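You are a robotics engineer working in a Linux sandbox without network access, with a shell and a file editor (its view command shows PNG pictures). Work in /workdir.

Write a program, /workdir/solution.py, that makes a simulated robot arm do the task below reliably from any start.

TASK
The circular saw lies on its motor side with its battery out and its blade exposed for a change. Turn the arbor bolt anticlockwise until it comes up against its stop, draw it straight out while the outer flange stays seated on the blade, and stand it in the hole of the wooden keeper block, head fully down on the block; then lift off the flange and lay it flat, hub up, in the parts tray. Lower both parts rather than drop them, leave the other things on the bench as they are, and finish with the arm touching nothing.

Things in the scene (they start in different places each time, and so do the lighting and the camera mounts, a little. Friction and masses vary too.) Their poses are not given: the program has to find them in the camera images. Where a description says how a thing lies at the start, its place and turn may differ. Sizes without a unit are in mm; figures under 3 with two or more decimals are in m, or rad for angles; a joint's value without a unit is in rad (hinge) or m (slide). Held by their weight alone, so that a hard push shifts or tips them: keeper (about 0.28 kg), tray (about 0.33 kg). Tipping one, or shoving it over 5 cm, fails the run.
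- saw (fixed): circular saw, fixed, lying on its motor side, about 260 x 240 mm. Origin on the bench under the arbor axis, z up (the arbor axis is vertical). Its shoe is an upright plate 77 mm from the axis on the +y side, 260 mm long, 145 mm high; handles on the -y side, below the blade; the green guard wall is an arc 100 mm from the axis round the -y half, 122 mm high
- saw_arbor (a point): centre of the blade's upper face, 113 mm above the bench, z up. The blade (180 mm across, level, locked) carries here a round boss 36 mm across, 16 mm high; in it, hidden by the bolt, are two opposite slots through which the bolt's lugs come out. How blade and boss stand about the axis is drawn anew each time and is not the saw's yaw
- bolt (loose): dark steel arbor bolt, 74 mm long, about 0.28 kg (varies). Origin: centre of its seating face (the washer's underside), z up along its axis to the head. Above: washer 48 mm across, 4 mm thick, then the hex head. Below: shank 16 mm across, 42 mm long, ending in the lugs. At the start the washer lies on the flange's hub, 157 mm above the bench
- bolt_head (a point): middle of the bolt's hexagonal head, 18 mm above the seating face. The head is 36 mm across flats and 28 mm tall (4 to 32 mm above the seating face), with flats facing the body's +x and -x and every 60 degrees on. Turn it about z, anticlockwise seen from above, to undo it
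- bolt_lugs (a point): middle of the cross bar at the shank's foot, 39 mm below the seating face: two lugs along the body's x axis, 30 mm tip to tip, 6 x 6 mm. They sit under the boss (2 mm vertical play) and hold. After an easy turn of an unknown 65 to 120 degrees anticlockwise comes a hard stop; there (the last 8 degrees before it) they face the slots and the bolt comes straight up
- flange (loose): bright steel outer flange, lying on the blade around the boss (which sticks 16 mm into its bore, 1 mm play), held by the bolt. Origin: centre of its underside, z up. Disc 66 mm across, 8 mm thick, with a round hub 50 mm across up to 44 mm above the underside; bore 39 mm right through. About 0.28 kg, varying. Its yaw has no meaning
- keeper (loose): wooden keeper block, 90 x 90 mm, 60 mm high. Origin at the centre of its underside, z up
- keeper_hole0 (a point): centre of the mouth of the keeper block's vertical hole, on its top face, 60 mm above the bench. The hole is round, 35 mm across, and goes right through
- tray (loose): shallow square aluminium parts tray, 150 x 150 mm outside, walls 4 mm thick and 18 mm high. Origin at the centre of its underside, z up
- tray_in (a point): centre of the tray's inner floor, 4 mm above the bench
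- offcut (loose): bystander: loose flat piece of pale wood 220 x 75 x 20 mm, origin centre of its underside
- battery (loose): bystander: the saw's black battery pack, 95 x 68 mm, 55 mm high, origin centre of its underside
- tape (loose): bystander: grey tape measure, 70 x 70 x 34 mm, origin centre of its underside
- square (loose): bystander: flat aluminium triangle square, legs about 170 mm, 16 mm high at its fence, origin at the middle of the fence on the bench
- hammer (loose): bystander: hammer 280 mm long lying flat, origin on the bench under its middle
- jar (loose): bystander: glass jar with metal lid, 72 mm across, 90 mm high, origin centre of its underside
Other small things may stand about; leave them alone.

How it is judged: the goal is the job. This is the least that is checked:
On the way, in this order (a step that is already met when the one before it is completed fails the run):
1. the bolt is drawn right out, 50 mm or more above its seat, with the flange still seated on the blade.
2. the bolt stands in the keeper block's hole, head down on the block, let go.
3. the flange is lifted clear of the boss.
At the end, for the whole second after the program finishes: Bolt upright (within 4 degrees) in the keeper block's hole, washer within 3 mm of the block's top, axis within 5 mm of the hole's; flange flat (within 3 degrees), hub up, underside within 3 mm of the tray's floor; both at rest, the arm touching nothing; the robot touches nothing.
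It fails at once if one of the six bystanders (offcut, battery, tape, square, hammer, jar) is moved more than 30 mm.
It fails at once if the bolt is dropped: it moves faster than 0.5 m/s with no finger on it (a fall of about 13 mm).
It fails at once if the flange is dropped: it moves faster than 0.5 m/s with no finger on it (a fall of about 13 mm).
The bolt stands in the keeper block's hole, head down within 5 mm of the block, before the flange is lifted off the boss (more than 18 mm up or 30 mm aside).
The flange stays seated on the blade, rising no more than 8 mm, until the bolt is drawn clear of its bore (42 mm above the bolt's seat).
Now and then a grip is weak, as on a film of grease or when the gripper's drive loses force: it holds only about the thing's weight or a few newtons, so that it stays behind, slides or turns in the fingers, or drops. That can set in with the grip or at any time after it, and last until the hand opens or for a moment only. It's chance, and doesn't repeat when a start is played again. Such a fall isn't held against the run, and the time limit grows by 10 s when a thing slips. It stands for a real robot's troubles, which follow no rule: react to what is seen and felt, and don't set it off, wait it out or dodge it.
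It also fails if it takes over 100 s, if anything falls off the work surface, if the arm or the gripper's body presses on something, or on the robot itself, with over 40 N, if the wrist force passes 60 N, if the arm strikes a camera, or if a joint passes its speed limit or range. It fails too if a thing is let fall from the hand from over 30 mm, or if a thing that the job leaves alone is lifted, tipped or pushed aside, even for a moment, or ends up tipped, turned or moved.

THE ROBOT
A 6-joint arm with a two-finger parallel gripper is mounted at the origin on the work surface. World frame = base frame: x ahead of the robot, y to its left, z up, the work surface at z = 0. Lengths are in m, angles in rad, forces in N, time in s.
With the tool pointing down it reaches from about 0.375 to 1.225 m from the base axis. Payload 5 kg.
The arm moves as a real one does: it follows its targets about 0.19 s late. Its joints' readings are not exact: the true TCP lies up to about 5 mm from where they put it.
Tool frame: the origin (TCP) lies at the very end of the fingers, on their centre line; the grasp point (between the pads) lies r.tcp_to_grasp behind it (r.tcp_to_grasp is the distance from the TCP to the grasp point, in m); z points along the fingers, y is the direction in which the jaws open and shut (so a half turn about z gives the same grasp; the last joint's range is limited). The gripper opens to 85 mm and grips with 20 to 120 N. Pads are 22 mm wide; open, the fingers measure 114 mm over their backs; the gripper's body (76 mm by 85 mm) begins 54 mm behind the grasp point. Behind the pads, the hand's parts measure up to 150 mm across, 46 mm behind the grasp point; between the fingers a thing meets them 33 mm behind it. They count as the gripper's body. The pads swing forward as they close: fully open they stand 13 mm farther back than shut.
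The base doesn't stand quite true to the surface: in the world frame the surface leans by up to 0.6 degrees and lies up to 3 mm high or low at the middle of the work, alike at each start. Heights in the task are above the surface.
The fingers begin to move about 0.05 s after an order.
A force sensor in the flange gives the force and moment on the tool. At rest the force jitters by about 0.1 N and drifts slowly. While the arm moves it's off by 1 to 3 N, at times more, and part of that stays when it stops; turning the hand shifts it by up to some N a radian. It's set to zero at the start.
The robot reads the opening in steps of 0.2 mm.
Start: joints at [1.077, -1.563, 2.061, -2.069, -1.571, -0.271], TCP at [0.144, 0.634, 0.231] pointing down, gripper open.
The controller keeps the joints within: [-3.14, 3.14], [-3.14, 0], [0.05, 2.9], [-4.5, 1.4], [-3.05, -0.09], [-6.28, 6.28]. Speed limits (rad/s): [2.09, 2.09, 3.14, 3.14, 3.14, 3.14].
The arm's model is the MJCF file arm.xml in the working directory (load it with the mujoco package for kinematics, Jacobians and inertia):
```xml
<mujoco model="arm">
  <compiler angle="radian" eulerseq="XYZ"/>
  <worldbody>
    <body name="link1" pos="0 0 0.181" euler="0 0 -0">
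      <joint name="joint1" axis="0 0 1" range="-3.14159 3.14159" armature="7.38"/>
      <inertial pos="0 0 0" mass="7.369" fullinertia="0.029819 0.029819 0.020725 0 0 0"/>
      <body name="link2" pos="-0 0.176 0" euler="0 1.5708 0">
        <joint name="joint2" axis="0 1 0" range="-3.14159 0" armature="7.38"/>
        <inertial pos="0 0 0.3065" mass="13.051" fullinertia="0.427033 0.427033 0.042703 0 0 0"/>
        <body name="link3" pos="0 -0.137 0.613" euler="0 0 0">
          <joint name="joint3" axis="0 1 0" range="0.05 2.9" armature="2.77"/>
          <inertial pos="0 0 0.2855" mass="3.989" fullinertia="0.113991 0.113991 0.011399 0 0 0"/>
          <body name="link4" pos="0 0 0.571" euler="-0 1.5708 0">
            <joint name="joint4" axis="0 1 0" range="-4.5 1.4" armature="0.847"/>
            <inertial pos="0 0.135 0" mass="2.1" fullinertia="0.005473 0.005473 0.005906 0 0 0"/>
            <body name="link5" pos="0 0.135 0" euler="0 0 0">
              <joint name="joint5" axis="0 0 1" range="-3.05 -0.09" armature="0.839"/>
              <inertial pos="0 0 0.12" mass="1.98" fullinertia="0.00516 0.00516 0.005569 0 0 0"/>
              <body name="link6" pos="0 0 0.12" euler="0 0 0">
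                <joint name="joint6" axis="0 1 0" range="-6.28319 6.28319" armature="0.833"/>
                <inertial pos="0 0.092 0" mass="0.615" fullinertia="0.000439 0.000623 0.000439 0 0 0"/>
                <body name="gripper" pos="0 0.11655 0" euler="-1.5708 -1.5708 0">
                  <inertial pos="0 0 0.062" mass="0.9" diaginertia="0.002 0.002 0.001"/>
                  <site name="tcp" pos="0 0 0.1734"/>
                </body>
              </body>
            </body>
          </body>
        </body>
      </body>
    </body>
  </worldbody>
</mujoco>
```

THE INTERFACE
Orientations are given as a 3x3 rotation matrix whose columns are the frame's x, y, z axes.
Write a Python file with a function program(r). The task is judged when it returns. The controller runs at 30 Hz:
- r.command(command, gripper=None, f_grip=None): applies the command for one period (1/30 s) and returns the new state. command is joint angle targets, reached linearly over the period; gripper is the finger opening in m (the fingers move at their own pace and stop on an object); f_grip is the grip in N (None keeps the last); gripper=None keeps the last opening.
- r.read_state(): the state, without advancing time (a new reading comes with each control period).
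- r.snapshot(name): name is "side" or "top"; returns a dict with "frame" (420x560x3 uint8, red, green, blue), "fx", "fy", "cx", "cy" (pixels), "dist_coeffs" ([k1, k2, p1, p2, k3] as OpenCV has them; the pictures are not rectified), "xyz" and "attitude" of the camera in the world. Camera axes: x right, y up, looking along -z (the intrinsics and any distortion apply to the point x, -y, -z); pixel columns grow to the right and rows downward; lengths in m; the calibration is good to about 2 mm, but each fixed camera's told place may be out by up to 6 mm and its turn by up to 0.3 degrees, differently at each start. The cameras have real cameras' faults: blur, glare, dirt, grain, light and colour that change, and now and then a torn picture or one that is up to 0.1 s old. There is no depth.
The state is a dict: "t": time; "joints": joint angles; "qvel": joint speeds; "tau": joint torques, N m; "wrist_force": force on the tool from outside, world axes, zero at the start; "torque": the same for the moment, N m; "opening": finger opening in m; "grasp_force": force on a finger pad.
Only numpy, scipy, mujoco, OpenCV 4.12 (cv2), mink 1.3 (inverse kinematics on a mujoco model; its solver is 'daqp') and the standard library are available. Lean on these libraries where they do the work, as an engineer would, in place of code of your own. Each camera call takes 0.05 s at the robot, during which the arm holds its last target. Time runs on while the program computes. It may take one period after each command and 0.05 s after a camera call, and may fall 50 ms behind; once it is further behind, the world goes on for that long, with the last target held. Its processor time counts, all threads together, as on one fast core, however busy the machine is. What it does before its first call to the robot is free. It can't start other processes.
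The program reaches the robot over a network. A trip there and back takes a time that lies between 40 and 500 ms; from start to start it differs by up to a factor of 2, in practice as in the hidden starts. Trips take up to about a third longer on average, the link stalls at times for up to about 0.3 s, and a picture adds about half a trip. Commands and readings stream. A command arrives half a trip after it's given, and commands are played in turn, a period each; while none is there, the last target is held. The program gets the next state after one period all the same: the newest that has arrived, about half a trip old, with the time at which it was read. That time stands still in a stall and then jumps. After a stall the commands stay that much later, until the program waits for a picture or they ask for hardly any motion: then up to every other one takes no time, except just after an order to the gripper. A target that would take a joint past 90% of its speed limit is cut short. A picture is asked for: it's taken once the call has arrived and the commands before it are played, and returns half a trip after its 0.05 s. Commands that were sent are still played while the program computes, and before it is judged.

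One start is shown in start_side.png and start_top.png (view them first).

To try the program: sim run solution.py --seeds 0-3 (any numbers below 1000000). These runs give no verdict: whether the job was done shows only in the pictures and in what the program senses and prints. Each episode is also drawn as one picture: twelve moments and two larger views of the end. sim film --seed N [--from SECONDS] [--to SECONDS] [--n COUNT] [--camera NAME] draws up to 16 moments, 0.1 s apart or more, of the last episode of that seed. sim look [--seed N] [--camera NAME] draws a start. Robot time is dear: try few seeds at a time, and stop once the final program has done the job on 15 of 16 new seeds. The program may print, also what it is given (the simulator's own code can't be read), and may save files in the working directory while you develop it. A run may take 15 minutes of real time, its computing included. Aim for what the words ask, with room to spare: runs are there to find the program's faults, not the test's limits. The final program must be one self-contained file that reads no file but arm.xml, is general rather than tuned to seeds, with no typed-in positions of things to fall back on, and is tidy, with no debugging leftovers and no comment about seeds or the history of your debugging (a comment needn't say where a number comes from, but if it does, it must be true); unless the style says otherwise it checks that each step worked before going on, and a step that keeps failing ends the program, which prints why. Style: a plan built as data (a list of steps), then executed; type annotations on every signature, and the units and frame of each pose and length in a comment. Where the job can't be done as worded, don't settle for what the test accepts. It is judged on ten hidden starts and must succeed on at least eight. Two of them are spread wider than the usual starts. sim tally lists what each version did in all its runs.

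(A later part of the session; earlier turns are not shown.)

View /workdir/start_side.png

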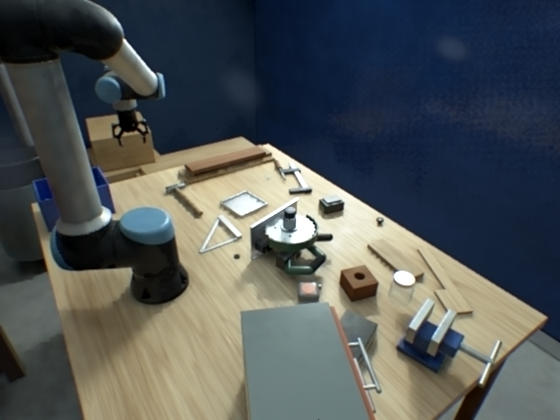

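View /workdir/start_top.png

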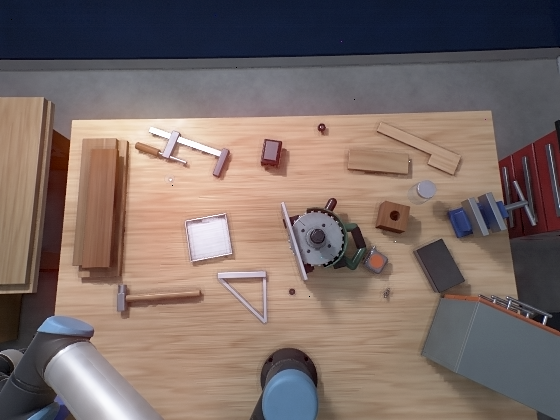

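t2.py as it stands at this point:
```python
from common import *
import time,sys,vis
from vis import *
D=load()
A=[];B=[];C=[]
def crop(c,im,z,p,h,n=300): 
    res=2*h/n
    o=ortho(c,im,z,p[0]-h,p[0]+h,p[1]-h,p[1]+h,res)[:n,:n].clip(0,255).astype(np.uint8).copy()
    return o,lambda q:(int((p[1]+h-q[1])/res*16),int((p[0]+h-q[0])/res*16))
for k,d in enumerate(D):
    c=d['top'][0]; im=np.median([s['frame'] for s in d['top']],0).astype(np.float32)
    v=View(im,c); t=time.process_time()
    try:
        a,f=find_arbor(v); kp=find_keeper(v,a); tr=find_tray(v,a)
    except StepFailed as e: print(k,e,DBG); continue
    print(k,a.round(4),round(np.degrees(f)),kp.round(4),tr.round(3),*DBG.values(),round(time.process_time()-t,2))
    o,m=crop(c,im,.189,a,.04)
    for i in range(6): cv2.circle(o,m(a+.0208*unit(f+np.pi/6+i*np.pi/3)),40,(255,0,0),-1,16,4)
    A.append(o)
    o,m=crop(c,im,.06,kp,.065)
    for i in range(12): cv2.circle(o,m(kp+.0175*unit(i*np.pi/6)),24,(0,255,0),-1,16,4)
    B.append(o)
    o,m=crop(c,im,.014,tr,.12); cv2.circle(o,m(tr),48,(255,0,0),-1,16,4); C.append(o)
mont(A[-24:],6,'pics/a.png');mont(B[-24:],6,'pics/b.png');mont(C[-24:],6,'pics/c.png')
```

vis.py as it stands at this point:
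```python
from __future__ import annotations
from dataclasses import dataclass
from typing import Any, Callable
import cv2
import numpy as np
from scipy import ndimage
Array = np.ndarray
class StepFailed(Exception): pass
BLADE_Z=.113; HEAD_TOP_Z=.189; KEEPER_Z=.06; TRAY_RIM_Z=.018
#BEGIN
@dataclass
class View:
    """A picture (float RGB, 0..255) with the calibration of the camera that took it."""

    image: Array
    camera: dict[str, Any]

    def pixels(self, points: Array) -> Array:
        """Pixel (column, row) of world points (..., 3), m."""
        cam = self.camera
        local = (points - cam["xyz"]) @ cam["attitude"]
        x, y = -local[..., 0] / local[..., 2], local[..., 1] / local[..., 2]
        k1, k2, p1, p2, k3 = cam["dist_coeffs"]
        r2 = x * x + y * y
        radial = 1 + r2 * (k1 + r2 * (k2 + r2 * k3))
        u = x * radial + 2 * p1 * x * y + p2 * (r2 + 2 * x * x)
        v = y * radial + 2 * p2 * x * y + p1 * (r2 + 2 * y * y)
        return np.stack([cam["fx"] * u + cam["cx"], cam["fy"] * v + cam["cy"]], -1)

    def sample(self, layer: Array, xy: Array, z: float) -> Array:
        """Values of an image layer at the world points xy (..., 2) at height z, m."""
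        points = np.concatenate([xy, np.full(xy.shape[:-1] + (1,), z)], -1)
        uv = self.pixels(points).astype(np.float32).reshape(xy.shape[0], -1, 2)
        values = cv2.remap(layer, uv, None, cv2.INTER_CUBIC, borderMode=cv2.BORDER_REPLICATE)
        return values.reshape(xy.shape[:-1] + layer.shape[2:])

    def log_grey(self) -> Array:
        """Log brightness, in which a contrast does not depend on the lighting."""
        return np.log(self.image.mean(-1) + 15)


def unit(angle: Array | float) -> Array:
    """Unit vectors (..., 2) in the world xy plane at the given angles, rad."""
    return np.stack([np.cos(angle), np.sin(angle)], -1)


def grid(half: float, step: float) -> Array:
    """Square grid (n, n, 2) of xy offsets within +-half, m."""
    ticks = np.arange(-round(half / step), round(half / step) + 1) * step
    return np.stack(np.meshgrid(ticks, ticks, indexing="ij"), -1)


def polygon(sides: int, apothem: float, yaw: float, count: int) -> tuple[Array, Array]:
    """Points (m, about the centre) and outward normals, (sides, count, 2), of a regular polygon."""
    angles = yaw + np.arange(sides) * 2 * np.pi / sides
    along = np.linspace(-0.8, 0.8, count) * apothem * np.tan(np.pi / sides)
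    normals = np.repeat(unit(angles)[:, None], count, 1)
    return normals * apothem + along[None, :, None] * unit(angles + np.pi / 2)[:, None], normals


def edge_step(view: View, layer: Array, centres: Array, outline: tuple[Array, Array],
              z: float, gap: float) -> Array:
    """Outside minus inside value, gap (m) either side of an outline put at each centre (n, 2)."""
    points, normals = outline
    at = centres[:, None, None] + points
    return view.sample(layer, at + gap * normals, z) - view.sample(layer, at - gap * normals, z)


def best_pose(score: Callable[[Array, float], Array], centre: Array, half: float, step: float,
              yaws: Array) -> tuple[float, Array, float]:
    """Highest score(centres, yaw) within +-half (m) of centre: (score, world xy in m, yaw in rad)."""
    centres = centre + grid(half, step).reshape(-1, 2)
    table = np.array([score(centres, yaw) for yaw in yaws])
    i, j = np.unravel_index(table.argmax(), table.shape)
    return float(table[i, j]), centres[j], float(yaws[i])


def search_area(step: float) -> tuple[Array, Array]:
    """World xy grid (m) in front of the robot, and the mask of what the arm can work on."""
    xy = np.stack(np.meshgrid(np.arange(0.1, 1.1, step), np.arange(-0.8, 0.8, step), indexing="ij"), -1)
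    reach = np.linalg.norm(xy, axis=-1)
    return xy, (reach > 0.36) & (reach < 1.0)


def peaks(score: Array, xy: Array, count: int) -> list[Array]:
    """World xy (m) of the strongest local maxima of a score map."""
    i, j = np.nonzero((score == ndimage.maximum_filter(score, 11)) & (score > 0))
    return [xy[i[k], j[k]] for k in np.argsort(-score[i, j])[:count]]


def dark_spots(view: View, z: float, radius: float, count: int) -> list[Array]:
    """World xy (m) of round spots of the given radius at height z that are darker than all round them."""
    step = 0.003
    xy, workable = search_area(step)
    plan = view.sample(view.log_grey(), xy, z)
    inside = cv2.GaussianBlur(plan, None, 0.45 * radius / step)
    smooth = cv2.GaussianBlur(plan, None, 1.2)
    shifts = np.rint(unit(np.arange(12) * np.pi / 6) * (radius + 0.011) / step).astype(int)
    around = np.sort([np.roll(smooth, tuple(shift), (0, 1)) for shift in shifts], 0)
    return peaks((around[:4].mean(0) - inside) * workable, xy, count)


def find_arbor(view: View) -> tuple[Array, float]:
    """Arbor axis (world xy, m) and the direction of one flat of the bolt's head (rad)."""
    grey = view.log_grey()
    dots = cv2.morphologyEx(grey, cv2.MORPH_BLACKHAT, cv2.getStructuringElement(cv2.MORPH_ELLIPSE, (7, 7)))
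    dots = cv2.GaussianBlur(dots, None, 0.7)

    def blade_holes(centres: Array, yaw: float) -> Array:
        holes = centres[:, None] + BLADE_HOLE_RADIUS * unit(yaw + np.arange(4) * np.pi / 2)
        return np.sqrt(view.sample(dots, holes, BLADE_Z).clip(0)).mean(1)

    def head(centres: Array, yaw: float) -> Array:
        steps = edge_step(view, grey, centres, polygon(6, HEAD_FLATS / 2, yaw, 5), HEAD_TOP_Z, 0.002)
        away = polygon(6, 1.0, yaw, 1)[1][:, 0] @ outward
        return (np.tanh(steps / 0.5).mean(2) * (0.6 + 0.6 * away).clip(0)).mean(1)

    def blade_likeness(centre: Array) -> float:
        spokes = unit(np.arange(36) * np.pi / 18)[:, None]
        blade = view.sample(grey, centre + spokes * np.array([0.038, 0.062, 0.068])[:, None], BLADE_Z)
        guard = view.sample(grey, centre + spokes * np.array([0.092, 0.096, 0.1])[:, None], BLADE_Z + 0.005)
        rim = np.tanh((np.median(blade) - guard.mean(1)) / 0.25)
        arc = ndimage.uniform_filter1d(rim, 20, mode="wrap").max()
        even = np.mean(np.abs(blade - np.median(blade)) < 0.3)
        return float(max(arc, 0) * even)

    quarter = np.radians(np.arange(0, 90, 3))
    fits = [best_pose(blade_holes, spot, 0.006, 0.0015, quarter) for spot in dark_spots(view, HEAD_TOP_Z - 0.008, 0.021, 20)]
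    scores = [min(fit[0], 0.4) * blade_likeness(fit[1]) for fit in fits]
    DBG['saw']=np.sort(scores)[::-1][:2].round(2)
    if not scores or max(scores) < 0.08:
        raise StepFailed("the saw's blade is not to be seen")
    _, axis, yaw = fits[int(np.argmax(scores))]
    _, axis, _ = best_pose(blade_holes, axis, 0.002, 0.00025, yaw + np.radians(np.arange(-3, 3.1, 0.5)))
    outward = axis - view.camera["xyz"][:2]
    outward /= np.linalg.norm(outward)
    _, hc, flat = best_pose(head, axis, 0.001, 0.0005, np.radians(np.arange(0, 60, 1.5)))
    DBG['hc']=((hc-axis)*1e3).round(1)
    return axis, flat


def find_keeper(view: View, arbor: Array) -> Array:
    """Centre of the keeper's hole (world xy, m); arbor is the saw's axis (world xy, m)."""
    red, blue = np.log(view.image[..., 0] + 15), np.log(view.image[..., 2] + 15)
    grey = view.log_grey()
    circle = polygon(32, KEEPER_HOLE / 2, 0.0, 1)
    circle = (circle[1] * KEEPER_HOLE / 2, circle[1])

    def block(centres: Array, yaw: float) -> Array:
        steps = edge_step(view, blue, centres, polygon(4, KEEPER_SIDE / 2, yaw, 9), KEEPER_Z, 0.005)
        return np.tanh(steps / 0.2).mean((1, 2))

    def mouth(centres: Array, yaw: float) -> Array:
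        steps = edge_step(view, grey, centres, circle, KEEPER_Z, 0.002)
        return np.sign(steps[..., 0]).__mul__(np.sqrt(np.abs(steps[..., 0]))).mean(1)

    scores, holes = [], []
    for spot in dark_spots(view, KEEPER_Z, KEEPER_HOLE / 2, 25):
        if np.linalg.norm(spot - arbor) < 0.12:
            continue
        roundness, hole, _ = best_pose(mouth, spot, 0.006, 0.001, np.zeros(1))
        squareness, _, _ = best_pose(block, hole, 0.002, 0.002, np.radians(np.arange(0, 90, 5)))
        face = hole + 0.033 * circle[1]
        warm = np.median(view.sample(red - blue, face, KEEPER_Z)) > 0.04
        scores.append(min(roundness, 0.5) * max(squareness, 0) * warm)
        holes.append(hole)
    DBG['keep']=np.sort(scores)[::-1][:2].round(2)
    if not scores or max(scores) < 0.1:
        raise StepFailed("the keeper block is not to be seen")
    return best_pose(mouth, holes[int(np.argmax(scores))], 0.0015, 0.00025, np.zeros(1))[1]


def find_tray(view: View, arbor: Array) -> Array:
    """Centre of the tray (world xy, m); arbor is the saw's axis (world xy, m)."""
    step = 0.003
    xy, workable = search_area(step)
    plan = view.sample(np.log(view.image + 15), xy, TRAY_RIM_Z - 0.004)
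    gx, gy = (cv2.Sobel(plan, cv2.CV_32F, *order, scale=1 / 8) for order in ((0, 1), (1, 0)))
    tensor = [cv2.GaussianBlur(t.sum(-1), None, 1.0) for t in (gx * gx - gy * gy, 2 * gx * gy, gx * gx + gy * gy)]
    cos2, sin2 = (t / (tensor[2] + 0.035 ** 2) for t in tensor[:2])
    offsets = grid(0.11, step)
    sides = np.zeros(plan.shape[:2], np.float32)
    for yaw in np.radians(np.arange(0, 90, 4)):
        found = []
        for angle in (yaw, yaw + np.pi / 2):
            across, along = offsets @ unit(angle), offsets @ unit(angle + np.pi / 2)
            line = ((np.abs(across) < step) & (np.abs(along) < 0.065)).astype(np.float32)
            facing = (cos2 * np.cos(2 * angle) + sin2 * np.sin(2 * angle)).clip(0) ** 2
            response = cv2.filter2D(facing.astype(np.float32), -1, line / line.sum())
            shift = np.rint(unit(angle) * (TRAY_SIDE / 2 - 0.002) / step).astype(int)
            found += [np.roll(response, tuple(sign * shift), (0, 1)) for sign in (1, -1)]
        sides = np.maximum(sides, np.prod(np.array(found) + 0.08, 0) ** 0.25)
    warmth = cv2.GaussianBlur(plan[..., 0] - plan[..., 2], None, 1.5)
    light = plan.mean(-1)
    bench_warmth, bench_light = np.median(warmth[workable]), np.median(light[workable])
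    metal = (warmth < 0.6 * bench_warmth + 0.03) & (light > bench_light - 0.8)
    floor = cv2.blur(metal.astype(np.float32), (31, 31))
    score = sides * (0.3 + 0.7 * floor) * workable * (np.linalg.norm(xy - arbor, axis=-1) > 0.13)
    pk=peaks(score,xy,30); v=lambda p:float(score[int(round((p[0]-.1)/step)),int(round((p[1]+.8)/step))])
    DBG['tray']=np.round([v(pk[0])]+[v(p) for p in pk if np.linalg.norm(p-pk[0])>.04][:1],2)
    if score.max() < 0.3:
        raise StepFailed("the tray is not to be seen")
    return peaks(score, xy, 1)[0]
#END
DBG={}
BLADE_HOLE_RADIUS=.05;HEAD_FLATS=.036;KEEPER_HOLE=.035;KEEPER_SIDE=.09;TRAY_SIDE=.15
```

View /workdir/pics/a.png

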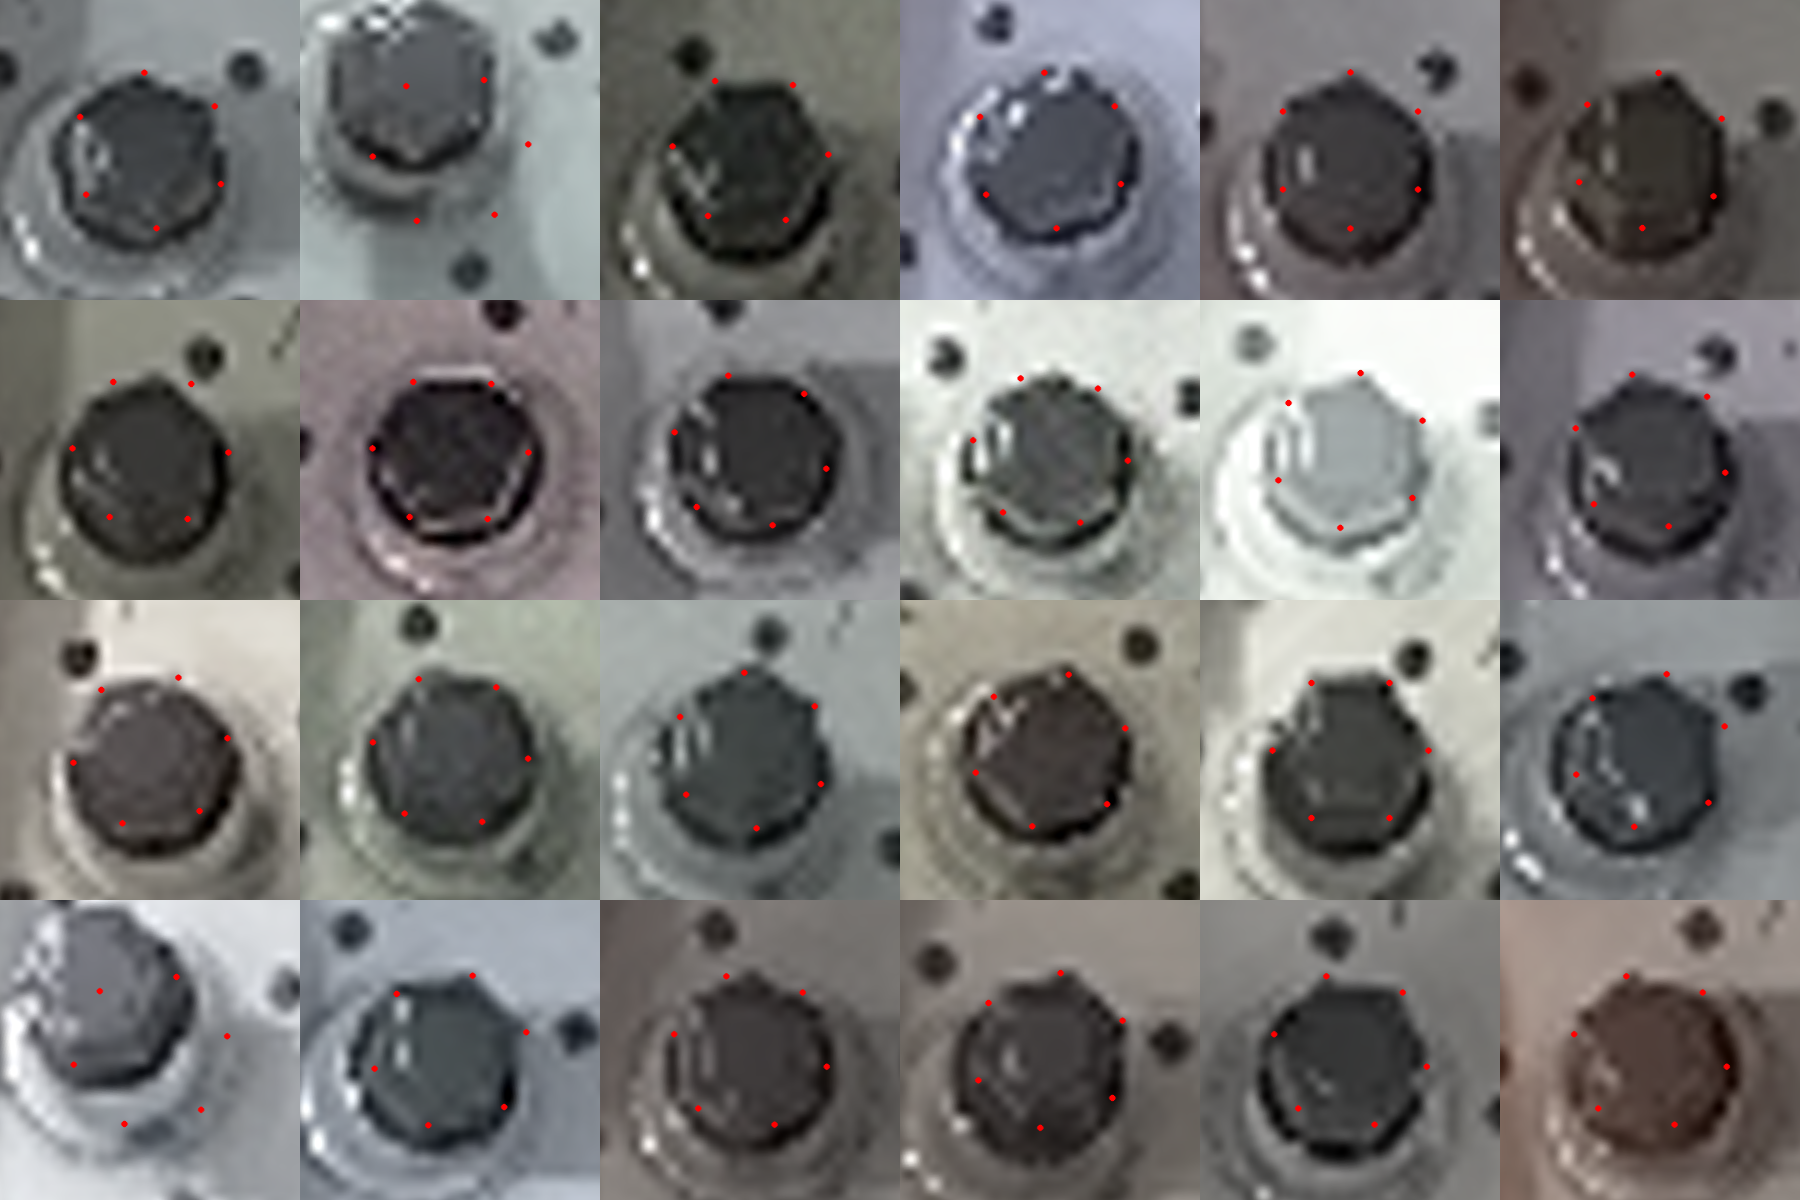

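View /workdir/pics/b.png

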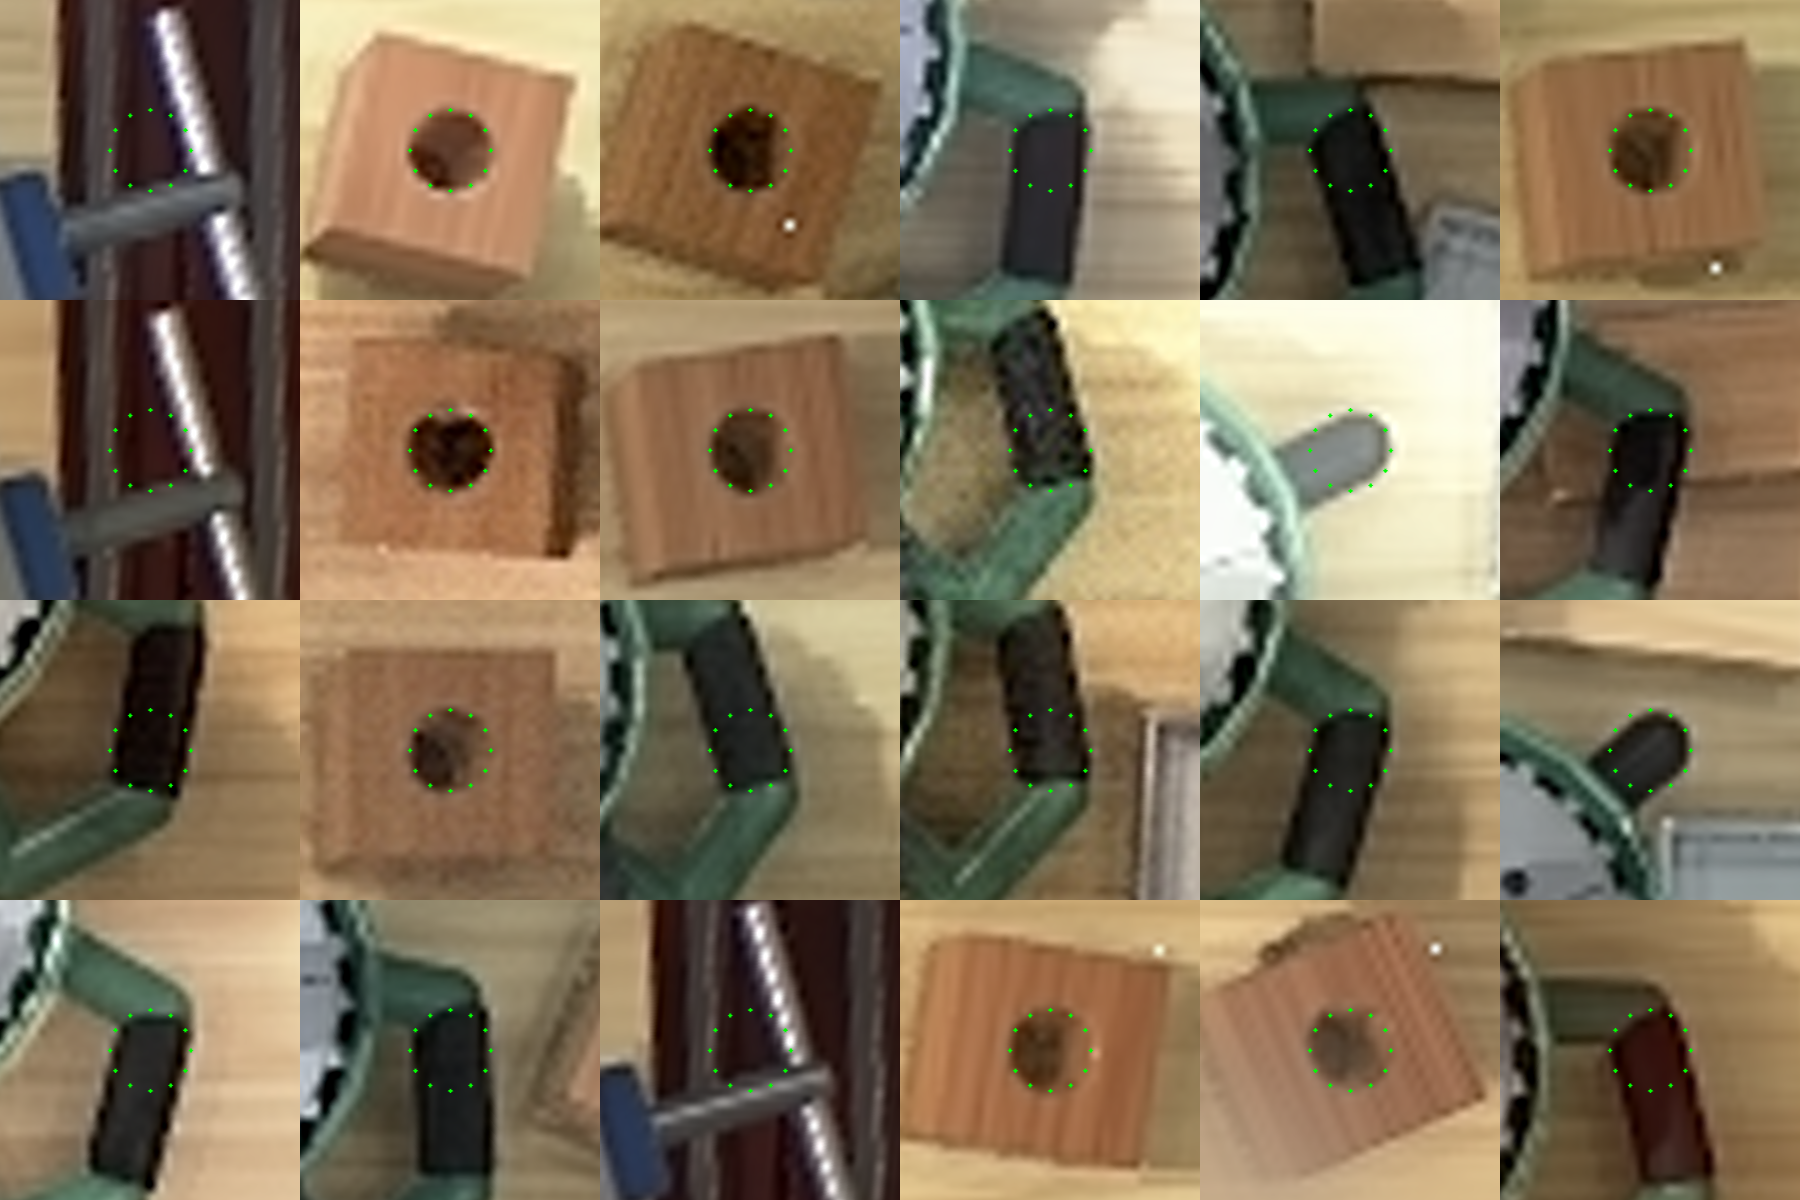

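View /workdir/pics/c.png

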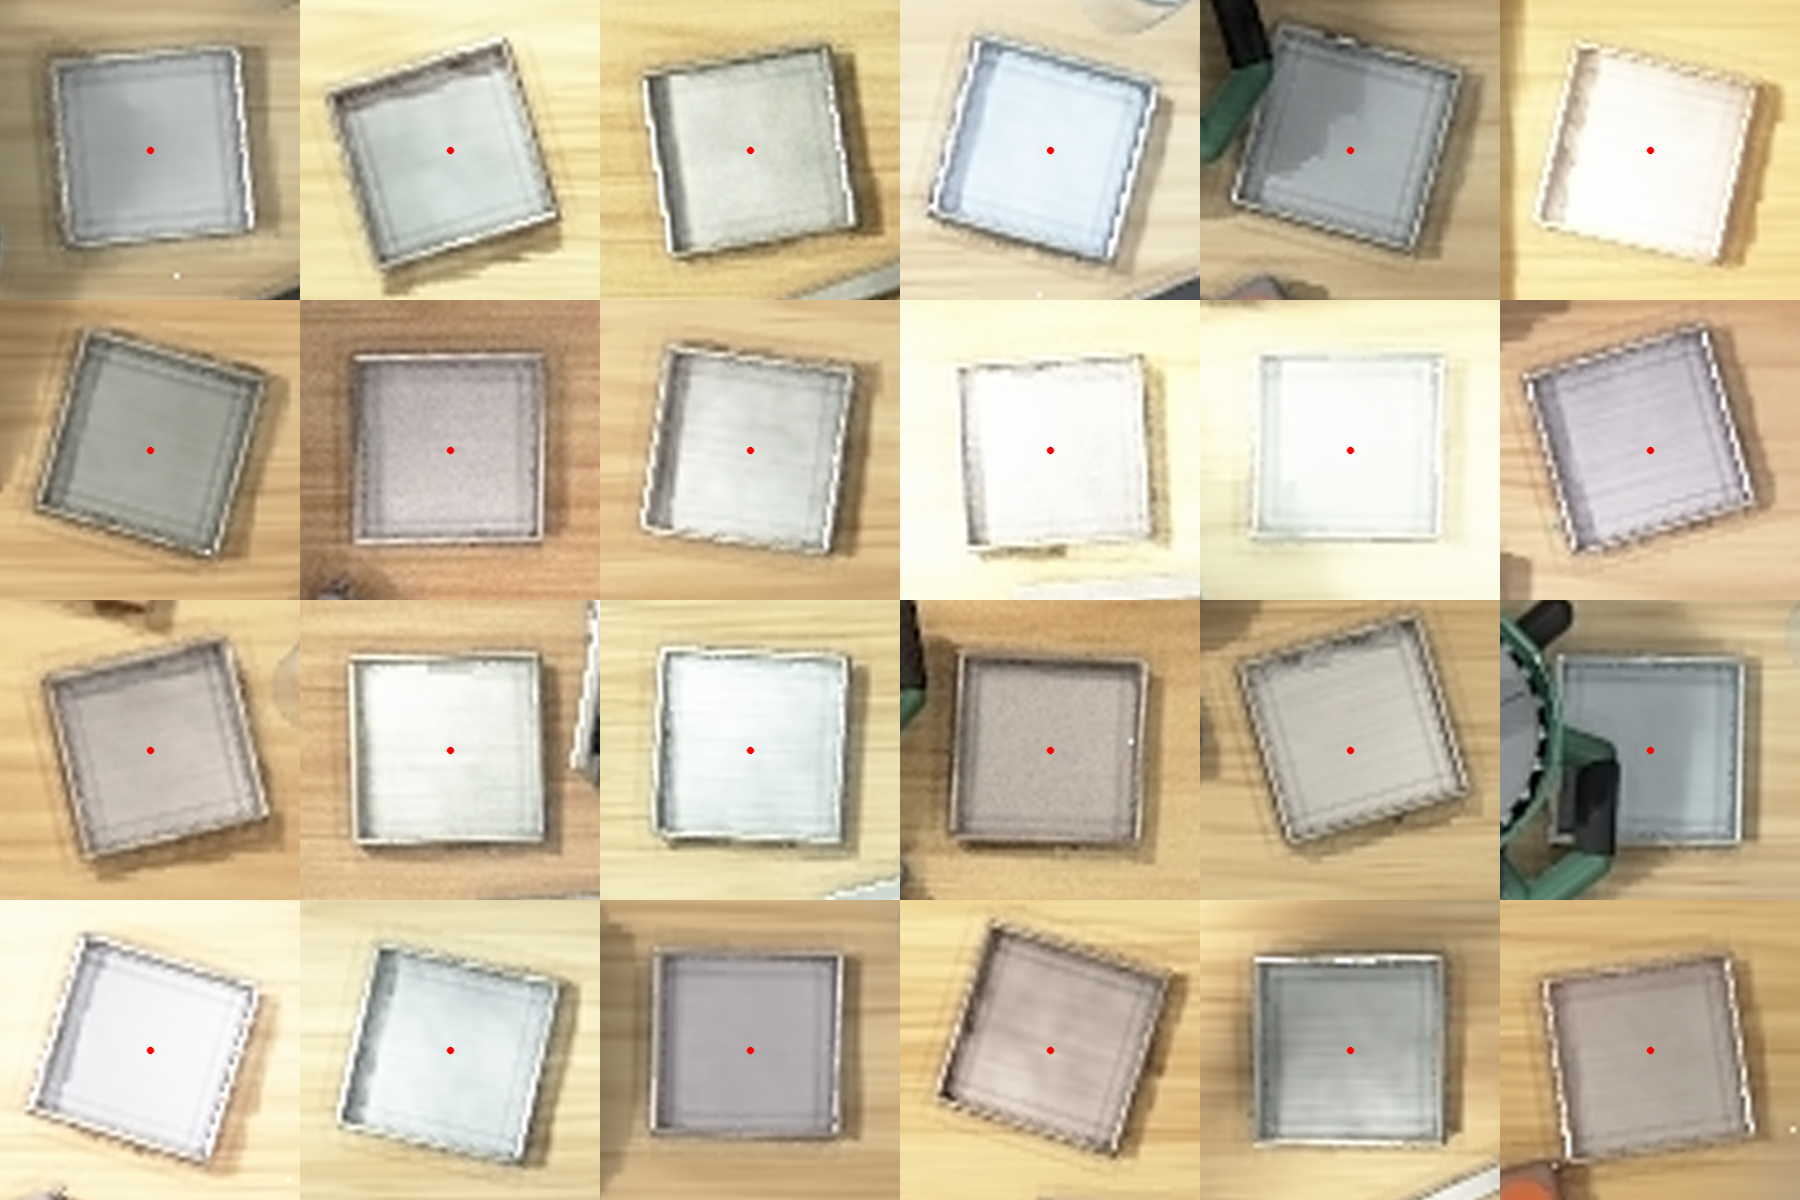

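```bash
cd /workdir; python - <<'E'
s=open('vis.py').read()
s=s.replace("""    around = np.sort([np.roll(smooth, tuple(shift), (0, 1)) for shift in shifts], 0)
    return peaks((around[:4].mean(0) - inside) * workable, xy, count)""","""    around = np.array([np.roll(smooth, tuple(shift), (0, 1)) for shift in shifts])
    return peaks((around.mean(0) - inside) / (around.std(0) + 0.05) * workable, xy, count)""")
s=s.replace("best_pose(blade_holes, spot, 0.006, 0.0015, quarter)","best_pose(blade_holes, spot, 0.012, 0.0015, quarter)")
s=s.replace("""        return np.sqrt(view.sample(dots, holes, BLADE_Z).clip(0)).mean(1)""","""        return np.sqrt(view.sample(dots, holes, BLADE_Z).clip(0)).mean(1)""")
s=s.replace("""        return np.sign(steps[..., 0]).__mul__(np.sqrt(np.abs(steps[..., 0]))).mean(1)""","""        return np.arcsinh(steps / 0.06).mean((1, 2))""")
s=s.replace("""        roundness, hole, _ = best_pose(mouth, spot, 0.006, 0.001, np.zeros(1))
""","""        _, hole, _ = best_pose(mouth, spot, 0.008, 0.001, np.zeros(1))
        roundness = np.tanh(edge_step(view, grey, hole[None], circle, KEEPER_Z, 0.004) / 0.08).mean()
""")
s=s.replace("""        warm = np.median(view.sample(red - blue, face, KEEPER_Z)) > 0.04
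        scores.append(min(roundness, 0.5) * max(squareness, 0) * warm)""","""        wooden = np.mean(view.sample(red - blue, face, KEEPER_Z) > 0.04)
        even = np.exp(-np.std(view.sample(grey, face, KEEPER_Z)) / 0.3)
        scores.append(max(roundness, 0) * max(squareness, 0) * wooden * even)""")
# blade holes: isolated dots only
s=s.replace("""    dots = cv2.morphologyEx(grey, cv2.MORPH_BLACKHAT, cv2.getStructuringElement(cv2.MORPH_ELLIPSE, (7, 7)))
    dots = cv2.GaussianBlur(dots, None, 0.7)
""","""    soft = cv2.GaussianBlur(grey, None, 0.7)
    shifts = np.rint(3 * unit(np.arange(8) * np.pi / 4)).astype(int)
    dots = np.sort([np.roll(soft, tuple(shift), (0, 1)) for shift in shifts], 0)[1] - soft
""")
s=s.replace("""    _, axis, _ = best_pose(blade_holes, axis, 0.002,""","""    dots = cv2.GaussianBlur(grey, None, 2.0) - cv2.GaussianBlur(grey, None, 0.8)
    _, axis, _ = best_pose(blade_holes, axis, 0.002,""")
open('vis.py','w').write(s)
E
python t2.py
```

View /workdir/pics/b.png

```text
0 [ 0.515  -0.0972] 34 [0.5225 0.236 ] [ 0.544 -0.38 ] [0.38 0.11] [1. 0.] [0.32 0.13] [0.83 0.54] 0.65
1 [ 0.483  -0.0825] 29 [ 0.6215 -0.321 ] [0.532 0.385] [0.37 0.16] [-0.5 -1. ] [0.32 0.09] [0.82 0.55] 0.63
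2 [0.648  0.0108] 57 [ 0.4835 -0.382 ] [0.478 0.337] [0.34 0.18] [1. 0.] [0.41 0.15] [0.9 0.5] 0.63
3 [0.4963 0.0763] 33 [0.5473 0.2963] [ 0.544 -0.413] [0.36 0.13] [ 1. -1.] [0.19 0.09] [0.83 0.56] 0.64
4 [0.632  0.0125] 30 [0.3808 0.2485] [ 0.541 -0.233] [0.35 0.18] [ 0. -1.] [0.27 0.12] [0.75 0.53] 0.65
5 [ 0.6395 -0.0542] 24 [ 0.4965 -0.3455] [0.511 0.427] [0.26 0.15] [-0.5 -1. ] [0.33 0.13] [0.63 0.54] 0.64
6 [ 0.6143 -0.0035] 0 [0.4718 0.3758] [ 0.535 -0.332] [0.32 0.18] [-0.5  1. ] [0.14 0.14] [0.82 0.53] 0.63
7 [0.4823 0.0708] 58 [0.4158 0.2825] [ 0.529 -0.233] [0.38 0.15] [ 1. -1.] [0.23 0.14] [0.87 0.5 ] 0.64
8 [0.47   0.0578] 46 [ 0.5705 -0.329 ] [0.469 0.301] [0.37 0.12] [ 1. -1.] [0.65 0.14] [0.8  0.49] 0.64
9 [0.5478 0.0318] 51 [ 0.5668 -0.2902] [0.442 0.28 ] [0.36 0.21] [ 1. -1.] [0.28 0.11] [0.77 0.47] 0.64
10 [ 0.534  -0.0467] 22 [0.5748 0.2328] [ 0.619 -0.326] [0.35 0.09] [ 0. -1.] [0.19 0.1 ] [0.61 0.42] 0.63
11 [0.6513 0.0513] 44 [0.5408 0.3318] [ 0.424 -0.224] [0.33 0.21] [ 0.5 -1. ] [0.13 0.09] [0.67 0.53] 0.63
12 [0.585 0.137] 9 [0.5555 0.3493] [ 0.616 -0.293] [0.33 0.16] [ 1. -1.] [0.25 0.07] [0.87 0.52] 0.63
13 [0.575  0.0608] 54 [ 0.5108 -0.3172] [0.496 0.271] [0.33 0.14] [ 1. -1.] [0.33 0.14] [0.97 0.55] 0.63
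14 [ 0.6298 -0.072 ] 33 [ 0.3275 -0.1967] [0.439 0.307] [0.29 0.14] [ 0. -1.] [0.14 0.13] [0.92 0.55] 0.64
15 [ 0.5333 -0.0425] 34 [0.4585 0.3023] [ 0.436 -0.32 ] [0.37 0.18] [ 1. -1.] [0.21 0.11] [0.94 0.51] 0.65
16 [0.6378 0.001 ] 54 [0.6013 0.266 ] [ 0.376 -0.251] [0.31 0.12] [0.5 1. ] [0.28 0.11] [0.67 0.51] 0.65
17 [ 0.557 -0.129] 18 [0.5135 0.2513] [ 0.559 -0.326] [0.35 0.12] [ 0.5 -0.5] [0.25 0.12] [0.73 0.51] 0.64
18 [0.6188 0.1168] 51 [0.51   0.3603] [ 0.532 -0.272] [0.21 0.16] [ 0. -1.] [0.16 0.1 ] [0.73 0.48] 0.65
19 [ 0.5465 -0.1107] 15 [ 0.5353 -0.367 ] [0.529 0.205] [0.34 0.15] [ 1. -1.] [0.13 0.13] [0.72 0.55] 0.63
20 the keeper block is not to be seen {'saw': array([0.36, 0.12]), 'hc': array([ 1., -1.]), 'keep': array([0.1 , 0.09]), 'tray': array([0.72, 0.55])}
21 [ 0.661  -0.1087] 22 [ 0.4043 -0.3497] [0.535 0.196] [0.32 0.21] [ 0. -1.] [0.7 0.1] [0.76 0.51] 0.64
22 [ 0.5745 -0.0655] 48 [ 0.3875 -0.3255] [0.391 0.361] [0.34 0.15] [0.5 0.5] [0.36 0.1 ] [0.92 0.51] 0.63
23 [0.5548 0.1038] 33 [ 0.3845 -0.2232] [ 0.493 -0.296] [0.33 0.2 ] [1. 1.] [0.17 0.16] [0.77 0.5 ] 0.62
```

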